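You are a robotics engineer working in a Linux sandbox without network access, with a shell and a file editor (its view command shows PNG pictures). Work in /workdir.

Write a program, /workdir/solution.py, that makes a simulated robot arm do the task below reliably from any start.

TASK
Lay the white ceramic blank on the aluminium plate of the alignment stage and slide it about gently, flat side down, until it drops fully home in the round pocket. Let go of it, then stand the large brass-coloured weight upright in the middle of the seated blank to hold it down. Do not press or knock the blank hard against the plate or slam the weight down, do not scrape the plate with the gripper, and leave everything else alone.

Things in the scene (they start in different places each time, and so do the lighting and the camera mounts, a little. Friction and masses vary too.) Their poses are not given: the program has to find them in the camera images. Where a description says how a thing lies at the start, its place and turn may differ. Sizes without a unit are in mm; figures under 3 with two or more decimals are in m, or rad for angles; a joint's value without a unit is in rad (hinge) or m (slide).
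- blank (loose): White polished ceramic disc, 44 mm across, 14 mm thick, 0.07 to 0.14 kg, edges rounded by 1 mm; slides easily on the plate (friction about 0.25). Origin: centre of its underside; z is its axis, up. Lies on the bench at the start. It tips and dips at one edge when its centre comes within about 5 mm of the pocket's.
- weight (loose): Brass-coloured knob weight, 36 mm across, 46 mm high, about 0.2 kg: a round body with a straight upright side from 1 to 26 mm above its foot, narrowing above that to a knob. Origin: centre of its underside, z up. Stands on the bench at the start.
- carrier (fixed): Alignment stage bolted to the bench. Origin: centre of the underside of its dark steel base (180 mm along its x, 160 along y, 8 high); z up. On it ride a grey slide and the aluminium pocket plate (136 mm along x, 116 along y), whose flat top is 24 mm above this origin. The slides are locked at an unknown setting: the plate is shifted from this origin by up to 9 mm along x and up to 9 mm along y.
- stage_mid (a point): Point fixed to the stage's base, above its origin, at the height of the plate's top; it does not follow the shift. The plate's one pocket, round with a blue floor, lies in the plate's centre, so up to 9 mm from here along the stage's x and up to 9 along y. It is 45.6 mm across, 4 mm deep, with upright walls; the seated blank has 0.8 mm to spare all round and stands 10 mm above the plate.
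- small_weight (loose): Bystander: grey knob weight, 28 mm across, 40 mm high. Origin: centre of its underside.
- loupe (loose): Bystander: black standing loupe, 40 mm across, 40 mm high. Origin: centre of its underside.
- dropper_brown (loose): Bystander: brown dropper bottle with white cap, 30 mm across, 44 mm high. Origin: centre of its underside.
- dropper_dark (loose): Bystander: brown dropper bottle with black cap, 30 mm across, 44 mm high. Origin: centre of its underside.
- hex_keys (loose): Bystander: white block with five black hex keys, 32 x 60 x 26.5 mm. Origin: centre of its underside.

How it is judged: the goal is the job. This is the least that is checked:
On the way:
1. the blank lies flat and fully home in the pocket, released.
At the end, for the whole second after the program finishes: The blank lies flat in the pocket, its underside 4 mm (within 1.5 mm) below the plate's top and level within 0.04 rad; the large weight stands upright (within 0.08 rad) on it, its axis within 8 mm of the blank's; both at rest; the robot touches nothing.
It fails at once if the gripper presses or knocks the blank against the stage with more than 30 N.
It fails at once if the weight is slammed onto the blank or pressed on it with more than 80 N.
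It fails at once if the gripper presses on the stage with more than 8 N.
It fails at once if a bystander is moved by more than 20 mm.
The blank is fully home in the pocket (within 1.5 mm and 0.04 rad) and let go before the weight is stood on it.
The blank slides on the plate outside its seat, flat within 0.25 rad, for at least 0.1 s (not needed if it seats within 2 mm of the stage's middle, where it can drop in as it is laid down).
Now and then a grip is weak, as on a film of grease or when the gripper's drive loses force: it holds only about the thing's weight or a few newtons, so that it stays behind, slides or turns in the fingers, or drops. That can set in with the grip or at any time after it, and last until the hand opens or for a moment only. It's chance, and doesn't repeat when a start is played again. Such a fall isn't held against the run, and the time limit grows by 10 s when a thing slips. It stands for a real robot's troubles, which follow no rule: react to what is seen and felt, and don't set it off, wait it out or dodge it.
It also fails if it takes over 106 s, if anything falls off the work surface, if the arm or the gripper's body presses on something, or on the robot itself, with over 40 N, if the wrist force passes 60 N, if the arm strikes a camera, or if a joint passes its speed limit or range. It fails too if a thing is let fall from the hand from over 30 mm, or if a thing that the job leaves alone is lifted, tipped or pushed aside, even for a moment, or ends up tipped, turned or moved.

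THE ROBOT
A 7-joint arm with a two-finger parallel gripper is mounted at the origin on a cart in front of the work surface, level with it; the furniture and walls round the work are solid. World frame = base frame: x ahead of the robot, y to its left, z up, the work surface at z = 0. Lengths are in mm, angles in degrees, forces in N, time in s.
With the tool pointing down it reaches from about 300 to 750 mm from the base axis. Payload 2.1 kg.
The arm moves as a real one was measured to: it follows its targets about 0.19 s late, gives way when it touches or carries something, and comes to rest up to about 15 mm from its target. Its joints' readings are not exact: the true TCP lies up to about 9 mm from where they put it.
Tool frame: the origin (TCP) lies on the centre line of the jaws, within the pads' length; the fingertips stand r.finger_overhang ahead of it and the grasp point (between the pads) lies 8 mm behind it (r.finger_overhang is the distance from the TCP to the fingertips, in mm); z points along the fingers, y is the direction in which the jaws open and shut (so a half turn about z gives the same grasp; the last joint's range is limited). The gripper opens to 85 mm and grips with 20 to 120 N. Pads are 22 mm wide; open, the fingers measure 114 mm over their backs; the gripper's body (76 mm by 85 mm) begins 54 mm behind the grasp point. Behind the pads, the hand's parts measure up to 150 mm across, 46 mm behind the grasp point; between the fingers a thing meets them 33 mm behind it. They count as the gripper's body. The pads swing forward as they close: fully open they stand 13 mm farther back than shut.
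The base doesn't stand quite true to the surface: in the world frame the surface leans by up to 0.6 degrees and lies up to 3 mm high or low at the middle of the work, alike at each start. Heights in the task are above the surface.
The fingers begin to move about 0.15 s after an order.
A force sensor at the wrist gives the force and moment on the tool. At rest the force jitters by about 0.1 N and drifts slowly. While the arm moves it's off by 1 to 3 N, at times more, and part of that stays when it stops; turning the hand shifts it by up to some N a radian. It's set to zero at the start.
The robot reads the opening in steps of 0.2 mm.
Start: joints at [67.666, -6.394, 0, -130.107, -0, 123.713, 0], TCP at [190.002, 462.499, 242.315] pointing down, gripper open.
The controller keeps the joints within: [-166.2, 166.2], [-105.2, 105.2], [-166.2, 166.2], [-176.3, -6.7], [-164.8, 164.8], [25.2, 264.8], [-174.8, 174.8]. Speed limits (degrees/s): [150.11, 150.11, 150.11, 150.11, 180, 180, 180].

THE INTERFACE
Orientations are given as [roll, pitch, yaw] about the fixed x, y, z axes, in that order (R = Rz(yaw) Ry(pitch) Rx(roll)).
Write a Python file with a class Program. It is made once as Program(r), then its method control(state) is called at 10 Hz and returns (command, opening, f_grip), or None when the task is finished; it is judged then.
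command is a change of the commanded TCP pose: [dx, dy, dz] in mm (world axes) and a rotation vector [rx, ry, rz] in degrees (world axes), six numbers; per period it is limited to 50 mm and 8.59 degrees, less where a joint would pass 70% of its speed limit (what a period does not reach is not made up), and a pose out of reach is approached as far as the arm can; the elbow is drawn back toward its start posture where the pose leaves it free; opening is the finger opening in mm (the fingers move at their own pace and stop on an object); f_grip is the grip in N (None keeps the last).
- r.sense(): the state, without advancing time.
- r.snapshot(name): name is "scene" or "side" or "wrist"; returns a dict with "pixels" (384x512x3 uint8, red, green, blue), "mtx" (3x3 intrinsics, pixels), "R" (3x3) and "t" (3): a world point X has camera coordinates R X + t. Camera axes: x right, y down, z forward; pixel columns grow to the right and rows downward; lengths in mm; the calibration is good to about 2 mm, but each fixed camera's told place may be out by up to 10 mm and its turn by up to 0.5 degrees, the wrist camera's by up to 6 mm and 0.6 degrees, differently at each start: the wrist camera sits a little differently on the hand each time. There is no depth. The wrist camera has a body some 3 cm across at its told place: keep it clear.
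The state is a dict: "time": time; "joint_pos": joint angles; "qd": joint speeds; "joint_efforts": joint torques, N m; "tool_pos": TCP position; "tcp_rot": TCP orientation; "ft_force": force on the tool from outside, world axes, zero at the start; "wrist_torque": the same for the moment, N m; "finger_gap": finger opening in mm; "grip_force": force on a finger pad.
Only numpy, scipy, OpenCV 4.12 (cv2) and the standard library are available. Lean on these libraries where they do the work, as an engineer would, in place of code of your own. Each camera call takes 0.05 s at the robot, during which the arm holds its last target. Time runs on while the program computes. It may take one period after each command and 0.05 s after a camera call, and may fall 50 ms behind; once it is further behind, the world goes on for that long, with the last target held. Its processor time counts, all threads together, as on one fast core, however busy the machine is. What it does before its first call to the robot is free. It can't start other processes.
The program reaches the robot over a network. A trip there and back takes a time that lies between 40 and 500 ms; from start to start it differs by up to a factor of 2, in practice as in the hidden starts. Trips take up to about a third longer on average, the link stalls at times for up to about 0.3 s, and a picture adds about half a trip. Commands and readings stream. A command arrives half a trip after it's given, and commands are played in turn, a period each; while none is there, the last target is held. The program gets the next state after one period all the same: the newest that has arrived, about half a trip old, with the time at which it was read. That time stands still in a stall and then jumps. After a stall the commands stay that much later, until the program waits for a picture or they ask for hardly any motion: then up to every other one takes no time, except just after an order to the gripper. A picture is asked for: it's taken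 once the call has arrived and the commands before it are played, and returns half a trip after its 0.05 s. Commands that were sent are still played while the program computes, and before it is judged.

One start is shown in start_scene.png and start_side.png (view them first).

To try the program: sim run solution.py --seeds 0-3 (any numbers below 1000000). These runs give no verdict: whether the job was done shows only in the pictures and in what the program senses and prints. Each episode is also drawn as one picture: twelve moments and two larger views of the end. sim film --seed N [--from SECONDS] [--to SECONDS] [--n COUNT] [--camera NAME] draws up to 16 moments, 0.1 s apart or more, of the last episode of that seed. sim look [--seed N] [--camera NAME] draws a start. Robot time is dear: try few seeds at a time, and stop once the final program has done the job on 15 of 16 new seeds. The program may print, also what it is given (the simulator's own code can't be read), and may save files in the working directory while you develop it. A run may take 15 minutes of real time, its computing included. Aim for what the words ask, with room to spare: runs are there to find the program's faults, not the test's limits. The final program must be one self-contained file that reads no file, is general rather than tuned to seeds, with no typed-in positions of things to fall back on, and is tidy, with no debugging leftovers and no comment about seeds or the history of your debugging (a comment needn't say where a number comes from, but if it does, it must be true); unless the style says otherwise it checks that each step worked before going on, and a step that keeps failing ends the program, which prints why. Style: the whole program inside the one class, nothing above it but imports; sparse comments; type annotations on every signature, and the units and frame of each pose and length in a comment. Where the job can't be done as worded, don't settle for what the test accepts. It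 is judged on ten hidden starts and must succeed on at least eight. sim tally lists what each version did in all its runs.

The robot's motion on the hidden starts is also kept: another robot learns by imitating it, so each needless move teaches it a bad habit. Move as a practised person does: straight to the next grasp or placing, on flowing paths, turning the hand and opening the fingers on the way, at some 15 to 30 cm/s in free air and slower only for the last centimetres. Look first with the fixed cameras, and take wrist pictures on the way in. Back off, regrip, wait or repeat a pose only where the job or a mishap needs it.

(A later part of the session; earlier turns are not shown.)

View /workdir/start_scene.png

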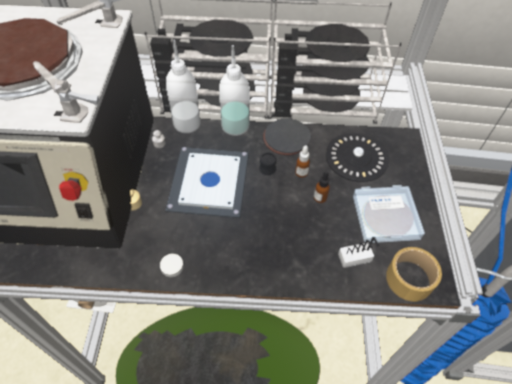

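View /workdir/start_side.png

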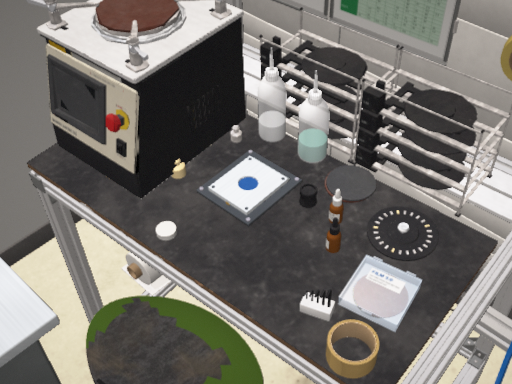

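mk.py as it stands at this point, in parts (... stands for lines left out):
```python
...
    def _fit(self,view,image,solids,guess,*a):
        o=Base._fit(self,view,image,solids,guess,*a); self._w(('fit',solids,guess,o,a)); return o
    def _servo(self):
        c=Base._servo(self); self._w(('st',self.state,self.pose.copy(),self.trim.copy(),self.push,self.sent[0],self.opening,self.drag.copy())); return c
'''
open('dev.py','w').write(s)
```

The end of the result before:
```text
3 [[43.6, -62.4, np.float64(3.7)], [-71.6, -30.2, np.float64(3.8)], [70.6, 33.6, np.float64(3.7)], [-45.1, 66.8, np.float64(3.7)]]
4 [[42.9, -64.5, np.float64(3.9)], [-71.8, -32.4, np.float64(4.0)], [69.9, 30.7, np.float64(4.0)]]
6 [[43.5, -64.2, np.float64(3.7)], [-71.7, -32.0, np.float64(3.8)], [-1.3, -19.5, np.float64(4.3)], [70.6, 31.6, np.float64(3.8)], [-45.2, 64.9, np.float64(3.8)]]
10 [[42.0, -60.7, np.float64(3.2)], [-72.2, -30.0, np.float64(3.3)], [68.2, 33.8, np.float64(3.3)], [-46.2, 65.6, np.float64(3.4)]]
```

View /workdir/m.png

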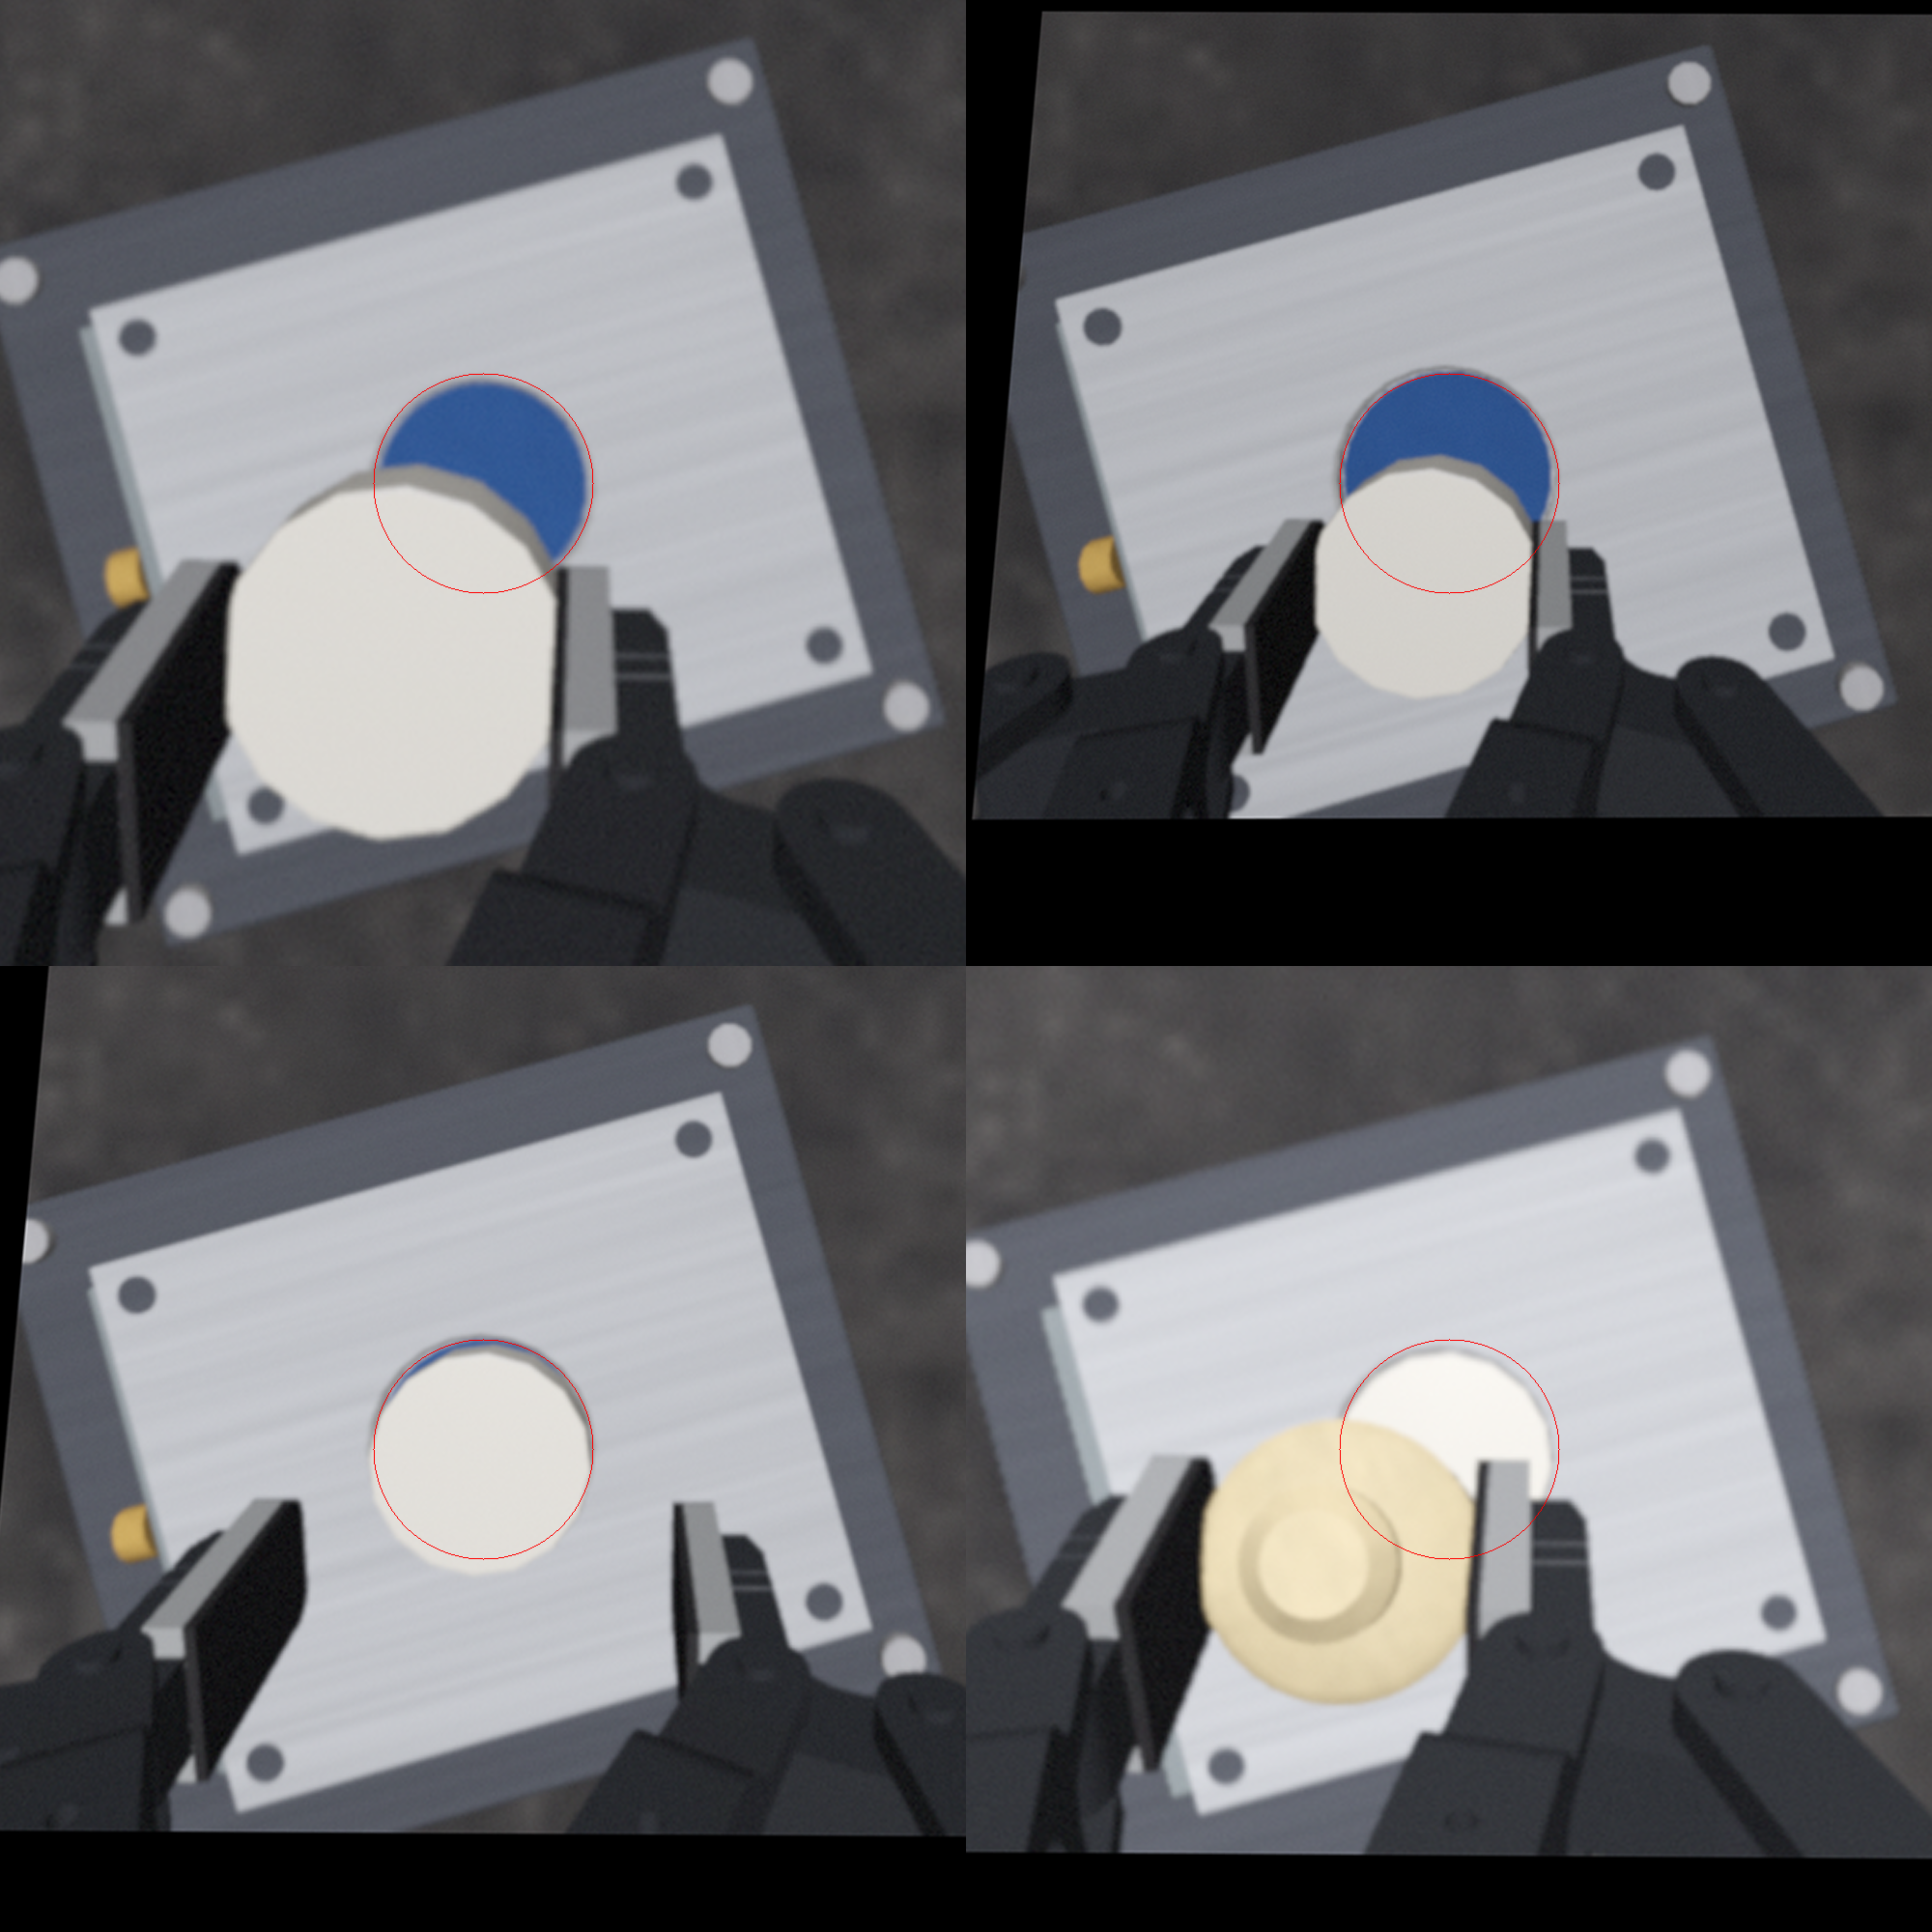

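```bash
cd /workdir; python3 - <<'E'
s=open('solution.py').read()
def rep(a,b):
    global s
    assert s.count(a)==1,a
    s=s.replace(a,b)
def between(a,b,new):
    global s
    i=s.index(a);j=s.index(b,i);s=s[:i]+new+s[j:]
rep('''        """A step that cannot be completed."""
''','''        """Ends the program."""

    class Mishap(Exception):
        """Spoils one try; the hand is empty."""
''')
rep('''        "pocket": [(22.8, -2)],
''','''        "blank top": [(21.2, 14)],
        "pocket": [(21.8, -4)],
''')
rep('''    PLATE_TOP,''','''    SCREWS = np.array([(60, 50, 0), (-60, 50, 0), (-60, -50, 0), (60, -50, 0)])  # plate frame, mm
    PLATE_TOP,''')
rep('''    PRESS = 4.5  # N on the plate while sliding
''','''    PRESS = 3.5  # N on the plate while sliding
    TRIES = 4
''')
rep('''        self.pressing = False
        self.mount_error''','''        self.pressing = False
        self.held: str | None = None
        self.mount_error''')
between("    def _job(self)","    # ---------------------------------------------------------------- choosing",'''    def _job(self) -> Steps:
        self._start_servo()
        self._survey()
        self._calibrate_wrist()
        via = self._way_round_machine()
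        for kind, put in (("blank", self._seat_blank), ("weight", self._stand_weight)):
            for attempt in range(self.TRIES):
                try:
                    if attempt:
                        yield from self._find_again(kind)
                    yield from self._pick(kind, via)
                    yield from put()
                    break
                except self.Mishap as why:
                    print(f"{self.state['time']:.1f} s: {why}")
                    via = []
            else:
                raise self.Failure(f"the {kind} is not in place after {self.TRIES} tries")
            via = [self._backed(self.pose, 45)]
        print("Done: the blank is home and the weight stands on it.")

    def _way_round_machine(self) -> list[Array]:
        """Poses that take the hand from its start past the machine's front."""
        x, y, _ = self.MACHINE_CORNER
        return [np.array([x - 125, y + 170, 235, 0, 0]), np.array([x - 100, y - 140, 190, -85, 35])]

    def _pick(self, kind: str, via: list[Array]) -> Steps:
        self.clutter &= np.linalg.norm(self.grid[..., :2] - self.place[kind][:2], axis=-1) > 36
        azimuth, lean = self._choose_grasp(kind)
        self.opening = self.WIDTH[kind] + 18
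        for back, speed, last, reach in ((self.STANDOFF, 280, 100, 36), (24, 120, 40, 8)):
            grasp = self._holding(kind, self.place[kind], azimuth, lean)
            yield from self._move(via + [self._backed(grasp, back)], speed, last)
            via = []
            place, support = self._locate(self._picture("wrist"), kind, self.place[kind], reach)
            print(kind, place, support, place - self.place[kind])
            if support < 0.3:
                raise self.Mishap(f"the {kind} is not where it was expected")
            self.place[kind] = place
        grasp = self._holding(kind, self.place[kind], azimuth, lean)
        self.tare = self.state["ft_force"].copy()
        if (yield from self._move([grasp], 35, until=lambda: np.linalg.norm(self.state["ft_force"] - self.tare) > 6)):
            raise self.Mishap(f"the hand met something on its way to the {kind}")
        yield from self._settle()
        self.opening, self.grip = 0.0, self.GRIP[kind]
        yield from self._wait(0.5)
        view = self._picture("wrist")
        tcp, rot = view["hand"]
        # The jaws have centred the thing between them.
        self.in_hand = rot.T @ (self.place[kind] - tcp) * [1, 0, 1]  # tool frame
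        self.held = kind
        print("closed", self.in_hand, self.state["finger_gap"], tcp - grasp[:3])
        self._check_grip()
        self._look_in_hand(view, 5)

    def _check_grip(self) -> None:
        """Notes where the thing in the hand is, as long as it is there."""
        kind = self.held
        if self.state["finger_gap"] < self.WIDTH[kind] - 9:
            self.held, self.pressing, self.push = None, False, 0.0
            raise self.Mishap(f"the {kind} slipped from the fingers")
        self.place[kind] = self.state["tool_pos"] + self._measured_rotation() @ self.in_hand

    def _look_in_hand(self, view: View, reach: float) -> None:
        tcp, rot = view["hand"]
        place, support = self._locate(view, self.held, tcp + rot @ self.in_hand, reach, 3)
        print("  in hand", rot.T @ (place - tcp), support)
        if support > 0.45:
            self.in_hand = rot.T @ (place - tcp)

    def _carry(self, offset: float) -> Steps:
        """Sets the thing in the hand down on the stage, an offset short of its destination."""
        kind, lean = self.held, self.pose[4]
        azimuth = self._choose_setdown(kind, lean)
        short = offset * np.array([np.cos(np.radians(azimuth)), np.sin(np.radians(azimuth)), 0])

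        def landing() -> np.ndarray:
            tcp = self._destination(kind) + short - self._rotation(azimuth, lean) @ self.in_hand
            return np.r_[tcp, azimuth, lean]

        lift = np.r_[self.pose[:3] - 100 * self._rotation(self.pose[3], lean / 2)[:, 2], self.pose[3:]]
        yield from self._move([lift, self._backed(landing(), self.STANDOFF)], 250, 60)
        view = self._picture("wrist")
        self._check_grip()
        self._locate_plate(view, 36)
        self._look_in_hand(view, 10)
        self.tare = self.state["ft_force"].copy()
        above = landing() + [0, 0, 5, 0, 0]
        touched = yield from self._move([self._backed(above, 8), above], 90, 12, lambda: self._load() > 4)
        if not touched:
            yield from self._move([above - [0, 0, 16, 0, 0]], 12, 12, lambda: self._load() > 2)
        self._rest_at_height()
        self.pressing, bearing = True, 0
        for _ in range(30):
            bearing = bearing + 1 if self._load() > 1.8 else 0
            if bearing == 2:
                print("touch", self.state["tool_pos"] - landing()[:3])
                return
            yield self._servo()
        raise self.Failure(f"nothing was felt under the {kind}")

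    def _seat_blank(self) -> Steps:
        yield from self._carry(self.LANDING)
        view = self._picture("wrist")
        self._locate_plate(view, 8)
        self._look_in_hand(view, 4)
        tcp, rot = view["hand"]
        goal = np.r_[(self.place["pocket"] - rot @ self.in_hand)[:2], self.pose[2:]]

        def dropped() -> bool:
            return self.state["tool_pos"][2] < tcp[2] - 0.75 * self.POCKET_DEPTH

        turn = np.arange(1, 25) * np.pi / 4
        spiral = goal + np.c_[np.cos(turn), np.sin(turn), np.zeros((24, 3))] * (0.8 + 0.15 * turn[:, None])
        t0 = self.state["time"]
        (
            (yield from self._move([goal], 12, until=dropped))
            or (yield from self._wait(1.5, dropped))
            or (yield from self._move(list(spiral), 7, until=dropped))
        )
        print("drop", round(self.state["time"] - t0, 1), self.state["tool_pos"] - np.r_[goal[:2], tcp[2]])
        yield from self._let_go(45)
        self._check_placed("blank", 0.0, 2.0)

    def _stand_weight(self) -> Steps:
        yield from self._carry(0.0)
        yield from self._let_go(70)
        self._check_placed("weight", self.BLANK_HEIGHT, 5.5)

    def _let_go(self, back: float) -> Steps:
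        """Opens the fingers and draws them back."""
        self._rest_at_height()
        self.pose[:2] = self.state["tool_pos"][:2]
        self.opening = self.WIDTH[self.held] + 18
        self.held, self.pressing, self.push = None, False, 0.0
        yield from self._wait(0.4)
        yield from self._move([self._backed(self.pose, back)], 150, 40)

    def _check_placed(self, kind: str, height: float, tolerance: float) -> None:
        """Sees that a thing is on the pocket's axis, at a height over its floor."""
        view = self._picture("wrist")
        self._locate_plate(view, 10)
        home = self.place["pocket"] + (height - self.POCKET_DEPTH) * self.UP
        place, support = self._locate(view, kind, home, 15, 3)
        print("placed", kind, place - home, support)
        if support < 0.4 or np.linalg.norm((place - home)[:2]) > tolerance or abs(place - home)[2] > 4:
            raise self.Mishap(f"the {kind} is not where it belongs")

    def _find_again(self, kind: str) -> Steps:
        """Rises over the place where a thing was last known to be and looks for it."""
        self.opening = self.WIDTH[kind] + 18
        guess = self.place[kind] * [1, 1, 0]
        azimuth, lean = self.pose[3:]
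        lookout = self._backed(self._holding(kind, guess + self.PLATE_TOP * self.UP, azimuth, lean), self.STANDOFF)
        yield from self._move([np.r_[self.pose[:2], lookout[2:]], lookout], 200)
        view = self._picture("wrist")
        heights = (0.0, self.PLATE_TOP + 5)
        place, support = max((self._locate(view, kind, guess + z * self.UP, 90) for z in heights), key=lambda found: found[1])
        print("again", place, support)
        if support < 0.4:
            views = [self._picture("scene"), self._picture("side")]
            found = [entry for view in views for entry in self._spot(view, self._colour_masks(view), kind, 0.0)]
            if not found:
                raise self.Mishap(f"the {kind} is not in sight")
            place = max(found, key=lambda entry: entry[0])[1]
        self.place[kind] = place

    def _load(self) -> float:
        """Upward force on the hand since it was last in free air, N."""
        return float(self.state["ft_force"][2] - self.tare[2])

''')
rep('''        clutter = self.clutter & (np.linalg.norm(self.grid[..., :2] - self.place[kind][:2], axis=-1) > 36)
        found = [(self.CLUTTER_HEIGHT, clutter, 14.0)]''','''        found = [(self.CLUTTER_HEIGHT, self.clutter, 16.0)]''')
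rep('''def _obstacles(self, kind: str, place''','''def _obstacles(self, place''')
rep('self._obstacles(kind, place)','self._obstacles(place)')
rep("a place, the thing itself aside.","a place.")
rep("(centres[..., :2] - self.BENCH_LOW) / self.CELL","(centres[..., :2] - self.grid[0, 0, :2]) / self.CELL")
between("        rectangles = [","        from_plate =",'''
        def footprint(turn: float) -> np.ndarray:
            local = offsets @ Rotation.from_euler("z", turn).as_matrix()[:2, :2]
            return np.all(np.abs(local) < (68, 58), axis=-1)

        self.plate_turn = max(np.radians(np.arange(0, 180, 4)), key=lambda turn: np.count_nonzero(footprint(turn) & bright))
        self.plate = footprint(self.plate_turn)
''')
between("    def _locate(self","    def _outline",'''    def _locate(self, view: View, kind: str, guess: Array, reach: float, doubt: float = 15) -> tuple[Array, float]:
        """A thing's place from a wrist picture, and the share of its outline that was seen."""
        red, _, blue = np.moveaxis(view["pixels"].astype(np.float32), -1, 0)
        if kind == "weight":
            return self._fit(view, (2.5 * red - 1.5 * blue) / 150, [self._solid(kind)], guess, reach, doubt)
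        if guess[2] > self.place["pocket"][2] - self.PLATE_TOP / 2:
            # Against the pale plate only the blank's top stands out.
            return self._fit(view, red / 100, [self._solid("blank top")], guess, reach, doubt)
        return self._fit(view, np.log(red + 40), [self._solid(kind)], guess, reach, doubt)

    def _locate_plate(self, view: View, reach: float) -> None:
        """Fixes the pocket's place from the plate's corner screws, and moves the survey with it."""
        def screws(plate: np.ndarray) -> np.ndarray:
            return plate[:3] + Rotation.from_euler("z", plate[3]).apply(self.SCREWS)

        step = 0.25  # mm
        x, y = np.meshgrid(*2 * [np.arange(-6.5, 6.6, step)])
        head = np.clip(2 * (np.hypot(x, y) - 3.6), 0, 1).astype(np.float32)
        span = np.arange(-reach - 6.5, reach + 6.6, step)
        patch = np.stack(np.meshgrid(span, span, [0.0]), axis=-1)[:, :, 0]
        guess = np.r_[self.place["pocket"], self.plate_turn]
        red = view["pixels"][..., 0].astype(np.float32)
        seen, pixels = [], []
        for index, screw in enumerate(screws(guess)):
            flat = cv2.remap(red, self._project(view, screw + patch).astype(np.float32), None, cv2.INTER_LINEAR)
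            _, likeness, _, where = cv2.minMaxLoc(cv2.matchTemplate(flat, head, cv2.TM_CCOEFF_NORMED))
            if likeness > 0.85:
                seen.append(index)
                pixels.append(self._project(view, screw + np.r_[np.array(where) * step - reach, 0]))
        if len(seen) < 2:
            print("plate unseen")
            return

        def misfit(plate: np.ndarray) -> np.ndarray:
            return np.r_[(self._project(view, screws(plate)[seen]) - pixels).ravel(), 0.05 * (plate[2] - guess[2])]

        plate = least_squares(misfit, guess, loss="soft_l1")
        shift = plate.x[:3] - guess[:3]
        print("plate", plate.x[:3], shift, len(seen), np.abs(plate.fun).max().round(2))
        self.plate_turn = plate.x[3]
        self.grid = self.grid + shift
        self.place = {name: place + shift for name, place in self.place.items()}

''')
between("            if doubt <= 1:","        return place, np.count","            place = least_squares(misfit, place, loss=\"cauchy\", f_scale=window / 5, xtol=1e-5).x\n")
between("        span = np.arange(-reach, reach + 0.1","        pixels = self._project(view, trials",'''        span = np.arange(-reach, reach + 0.1, max(reach / 30, 2 / scale))
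        trials = guess + np.stack(np.meshgrid(span, span), axis=-1).reshape(-1, 2) @ view["R"][:2]
        trials = np.vstack([trials + depth * doubt * line for depth in (-0.5, 0, 0.5)])
''')
rep("np.clip(contrast, -0.1, 0.4)","np.clip(contrast, -0.1, 0.25)")
rep('''        now = self.state["time"]
        self.trail = self.trail[-15:] + [(max(now, self.trail[-1][0] + 0.01), self.pose.copy())]
''','''        if self.held:
            self._check_grip()
        now = self.state["time"]
        then, before = self.trail[-1]
        if now - then > 2 * self.PERIOD:
            self.trail.append((now - self.PERIOD, before))
        self.trail = self.trail[-15:] + [(max(now, then + 0.01), self.pose.copy())]
''')
rep("        self.trim *= 1 - 0.1 * np.clip(pace / 150 - 0.5, 0, 1)\n","        self.trim = np.clip(self.trim, -3 * limit, 3 * limit)\n")
rep("self.FRICTION * self.drag - self.push * tool[2])","self.FRICTION * self.drag + (self.SAG - self.push) * tool[2])")
rep("    TO_SI =","    SAG = 2.0  # N of the hand's weight that the arm does not hold up\n    TO_SI =")
rep("(350 if speed > 100 else 100)","min(1.5 * speed, 350)")
between("    def _wait(self","\0" if 0 else "            yield self._servo()\n\n    def _settle",'''    def _wait(self, seconds: float, until: Callable[[], bool] | None = None) -> Steps:
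        for _ in range(round(seconds / self.PERIOD)):
            if until and until():
                return True
''')
s=s[:s.index("\n    def _settle")]+'''        return False

    def _settle(self) -> Steps:
        """Holds the pose until the hand has come to it."""
        yield from self._wait(0.2)
        yield from self._wait(2.0, lambda: np.all(np.abs(self.state["tool_pos"] - self.pose[:3]) < (2.5, 2, 1.2)))

    def _rest_at_height(self) -> None:
        """Makes the height at which the hand has stopped its target."""
        shift = self.state["tool_pos"][2] - self.pose[2]
        self.pose[2] += shift
        self.aim[0][2] += shift
        self.trail = [(self.state["time"], self.pose.copy())]
        self.speed = 0.0
'''
open('solution.py','w').write(s)
m=open('mk.py').read().replace("self.drag.copy())","self.drag.copy(),self.sent[1],self.held)")
open('mk.py','w').write(m)
E
sh go.sh 0,3,7,17; python3 show.py 0,3
```

View /workdir/m2.png

```text
seed 0: ran (32.92 s, 0.77 s of it while the program computed)
  peaks (forces smoothed over 0.04 s; joint_speed as a share of its limit): {'wrist_N': 5.66, 'joint_speed': 0.37}
    mount [-3.6  2.3  2.7] 0.6555555555555556
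    grasp blank [ 434.8 -117.7   -0. ] -90.0 30.0 0.0 0.0
    blank [ 432.8 -130.4    1.5] 1.0 [ -2.  -12.6   1.5]
    blank [ 433.9 -128.9    1. ] 1.0 [ 1.1  1.5 -0.5]
    closed [11.8  0.  15.2] 40.364999999999995 [ 1.1 -0.1  0.1]
      in hand [11.7  0.5 15.7] 0.8222222222222222
    plate [ 542.8 -277.5   19.6] [ -2.3 -10.3  -4.4] 2 0.22
      in hand [10.5  0.1 14.3] 0.5888888888888889
    10.1 s: the blank slipped from the fingers
    again [ 578.4 -310.2   14.6] 0.7222222222222222
    grasp blank [ 578.4 -310.2   14.6] -90.0 10.0 0.0 0.0
    blank [ 579.2 -311.3   16.2] 0.7111111111111111 [ 0.8 -1.1  1.6]
    blank [ 582.  -308.6   25.9] 0.37777777777777777 [2.8 2.6 9.7]
    closed [ 3.2 -0.  16.9] 39.951 [-0.3 -0.9  0.8]
      in hand [ 4.8  0.2 21.7] 0.4888888888888889
    plate [ 544.7 -278.2   22.7] [ 1.9 -0.7  3.1] 3 0.6
      in hand [ 2.8 -0.  16.8] 0.7555555555555555
    touch [-0.8  0.9  3.8]
    plate [ 545.7 -275.6   23. ] [1.  2.6 0.3] 3 1.72
      in hand [ 5.2  0.5 22.8] 0.4888888888888889
    drop 2.0 [-0.1  1.7 -3.3]
    plate [ 546.1 -275.8   22.3] [ 0.4 -0.3 -0.7] 2 0.04
    placed blank [-0.3  1.1 -0.8] 0.5555555555555556
    grasp weight [ 679.8 -174.9   -1.7] -150.0 30.0 0.0 0.0
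    weight [ 679.4 -174.7    3.3] 1.0 [-0.4  0.2  5.1]
    weight [ 680.6 -173.7    1.9] 1.0 [ 1.2  1.  -1.4]
    closed [14.2  0.  13. ] 33.741 [ 3.3  1.6 -2.4]
      in hand [13.5  0.1 15.3] 0.7333333333333333
    plate [ 544.4 -274.6   21.7] [-1.7  1.2 -0.5] 3 0.38
      in hand [15.8  1.  18.9] 0.7333333333333333
    touch [ 3.2  2.4 -1.3]
    plate [ 544.1 -274.4   21.4] [-0.3  0.2 -0.3] 3 0.74
    placed weight [ 3.9  1.1 -3.5] 0.7888888888888889
    Done: the blank is home and the weight stands on it.
seed 3: ran (26.37 s, 0.48 s of it while the program computed)
  peaks (forces smoothed over 0.04 s; joint_speed as a share of its limit): {'wrist_N': 5.7, 'joint_speed': 0.48}
    mount [0.  0.4 2.9] 0.6611111111111111
    grasp blank [ 641.1 -105.9    0. ] -90.0 30.0 0.0 0.0
    blank [ 634.6 -118.1    2.6] 1.0 [ -6.5 -12.2   2.6]
    blank [ 635.2 -116.1   -1.3] 1.0 [ 0.6  2.  -3.9]
    closed [11.9  0.  15.8] 39.951 [ 0.4 -0.2  0.7]
      in hand [11.2  0.3 17.4] 0.7666666666666667
    plate [ 500.5 -299.4   21.2] [-10.2 -10.4  -2.8] 2 0.14
      in hand [10.  -0.  15.9] 0.6444444444444445
    touch [0.1 1.5 2.9]
    plate [ 501.1 -297.3   21.2] [0.6 2.1 0. ] 2 0.0
      in hand [10.5 -0.1 16.9] 0.7666666666666667
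    drop 1.7 [ 0.2  1.4 -3.6]
    plate [ 501.2 -297.4   20.8] [ 0.1 -0.1 -0.4] 2 0.02
    placed blank [-0.1  0.2  1.3] 1.0
    grasp weight [427.4 -67.4  -3.2] -130.0 35.0 11.329697958398372 0.0
    weight [420.3 -78.5   3.8] 0.9555555555555556 [ -7.1 -11.1   7. ]
    weight [420.6 -77.5   3.6] 0.9333333333333333 [ 0.3  1.  -0.3]
    closed [12.3  0.  15.1] 33.327 [ 1.3 -0.6 -1.7]
      in hand [12.2 -0.1 16.2] 0.7
    plate [ 499.5 -296.4   20.4] [-1.7  1.  -0.5] 3 0.7
      in hand [13.7  1.2 19.2] 0.7666666666666667
    touch [1.2 0.  0.4]
    plate [ 499.8 -296.5   20.8] [ 0.3 -0.1  0.4] 4 0.93
    placed weight [ 1.7 -1.7 -2.3] 0.6777777777777778
    Done: the blank is home and the weight stands on it.
seed 7: ran (35.82 s, 1.01 s of it while the program computed)
  peaks (forces smoothed over 0.04 s; joint_speed as a share of its limit): {'wrist_N': 7.21, 'joint_speed': 0.46}
    mount [-0.8 -1.5  1.7] 0.6277777777777778
    grasp blank [595.9 -65.1   0. ] -100.0 40.0 2.5489841627532863 0.0
    blank [594.2 -85.4   2.2] 0.8777777777777778 [ -1.7 -20.3   2.2]
    blank [594.4 -83.1  -2.2] 0.7444444444444445 [ 0.1  2.3 -4.5]
    closed [13.7  0.  14.2] 40.364999999999995 [ 0.9  0.6 -0. ]
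      in hand [12.8  0.2 15.5] 0.6333333333333333
    plate [ 554.5 -223.2   19.2] [ -2.3 -16.4  -4.8] 2 0.24
      in hand [12.  -0.4 14.3] 0.7333333333333333
    touch [0.3 1.6 2.9]
    plate [ 554.7 -220.9   18.8] [ 0.2  2.3 -0.4] 2 0.02
      in hand [11.9 -0.5 13.8] 0.7444444444444445
    drop 1.7 [ 0.1  0.7 -3.9]
    plate [ 554.8 -221.3   19.1] [ 0.2 -0.4  0.4] 2 0.02
    placed blank [-0.4 -0.   3. ] 0.9888888888888889
    grasp weight [ 416.8 -169.    -4.9] -90.0 15.0 0.0 0.0
    weight [ 419.5 -170.7    3.5] 0.8888888888888888 [ 2.7 -1.7  8.4]
    weight [ 419.8 -168.3    3.1] 0.8777777777777778 [ 0.2  2.4 -0.4]
    closed [ 5.9 -0.  15.9] 33.741 [-0.2  0.3 -2.3]
      in hand [ 5.7 -0.1 16.6] 0.7
    plate [ 557.4 -223.4   21.6] [ 2.6 -2.1  2.4] 2 0.12
      in hand [ 7.3  2.9 11.8] 0.35555555555555557
    touch [-1.4  0.1  2.5]
    plate [ 557.2 -223.3   21.5] [-0.2  0.1 -0.1] 2 0.0
    placed weight [-1.9 -3.3 -5.8] 0.6111111111111112
    25.5 s: the weight is not where it belongs
    again [ 555.4 -226.9   25.8] 0.7666666666666667
    grasp weight [ 555.4 -226.9   25.8] -90.0 10.0 0.0 0.0
    weight [ 556.2 -226.    29.1] 0.7555555555555555 [0.7 0.9 3.3]
    weight [ 557.6 -224.1   33.6] 0.6333333333333333 [1.4 2.  4.5]
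    closed [ 3.5 -0.  17.5] 33.741 [-0.2 -0.4 -0.5]
      in hand [3.5 2.3 5.8] 0.35555555555555557
    plate [ 557.7 -224.    23.2] [ 0.5 -0.7  1.7] 3 0.83
      in hand [ 0.4 -0.2 14.8] 0.4444444444444444
    touch [-0.4  1.3  0.4]
    plate [ 557.9 -223.1   22.1] [ 0.2  0.9 -1. ] 2 0.05
    placed weight [ 0.2 -1.2  1.3] 0.6222222222222222
    Done: the blank is home and the weight stands on it.
seed 17: ran (35.73 s, 0.66 s of it while the program computed)
  peaks (forces smoothed over 0.04 s; joint_speed as a share of its limit): {'wrist_N': 5.33, 'joint_speed': 0.42}
    mount [ 3.4 -1.   3.8] 0.6277777777777778
    grasp blank [ 482.1 -158.4    0. ] -90.0 20.0 0.0 0.0
    blank [ 479.5 -171.4    3.8] 1.0 [ -2.7 -13.1   3.8]
    blank [ 479.4 -170.3    1.8] 1.0 [-0.1  1.1 -2. ]
    closed [ 8.1  0.  14.9] 40.571999999999996 [ 0.7  0.4 -1.1]
      in hand [ 8.4  0.3 16.4] 0.6666666666666666
    plate [ 538.3 -315.1   23. ] [ -3.9 -12.5  -1. ] 3 0.4
      in hand [ 6.2 -0.9 13.4] 0.6444444444444445
    touch [-0.3  1.   3.1]
    plate [ 538.3 -313.1   21.9] [-0.  2. -1.] 2 0.05
      in hand [ 6.4 -0.7 13.9] 0.7111111111111111
    drop 1.8 [ 0.2  2.2 -3.5]
    plate [ 538.5 -313.5   21.9] [ 0.1 -0.4 -0. ] 2 0.0
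    placed blank [-0.   1.2  2.7] 1.0
    grasp weight [538.3 -64.   -2.1] -90.0 40.0 0.0 0.0
    weight [538.8 -71.7   4.4] 0.9888888888888889 [ 0.4 -7.7  6.5]
    weight [538.7 -69.5   4. ] 0.9888888888888889 [-0.1  2.1 -0.4]
    closed [13.7 -0.  16.3] 33.12 [-0.1  0.1 -0.1]
      in hand [14.1 -0.6 19.4] 0.7222222222222222
    plate [ 536.9 -314.1   19.2] [-1.5 -0.6 -2.7] 2 0.14
      in hand [16.2  0.2 23.5] 0.7111111111111111
    touch [ 1.4  0.3 -0.1]
    plate [ 536.9 -313.7   18.7] [-0.   0.4 -0.5] 2 0.03
    placed weight [ 3.3 -7.7 14.1] 0.7555555555555555
    24.8 s: the weight is not where it belongs
    again [ 540.4 -323.    44.4] 0.7555555555555555
    grasp weight [ 540.4 -323.    44.4] -90.0 10.0 0.0 0.0
    weight [ 539.9 -317.3   31.4] 0.6666666666666666 [ -0.5   5.6 -13.1]
    weight [ 540.5 -315.3   32.7] 0.6333333333333333 [0.6 2.  1.4]
    closed [ 4.   0.  17.9] 33.741 [ 0.6 -0.1 -0.1]
      in hand [10.4  3.  26. ] 0.36666666666666664
    plate [ 539.7 -314.5   22.7] [ 2.8 -0.8  4.1] 3 0.2
      in hand [ 5.9  0.7 19.1] 0.5222222222222223
    touch [-1.4 -0.2 -1.5]
    plate [ 539.7 -314.    22.7] [0.  0.5 0. ] 2 0.0
    placed weight [-0.4 -1.2 -0.3] 0.6333333333333333
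    Done: the blank is home and the weight stands on it.
4 run
```

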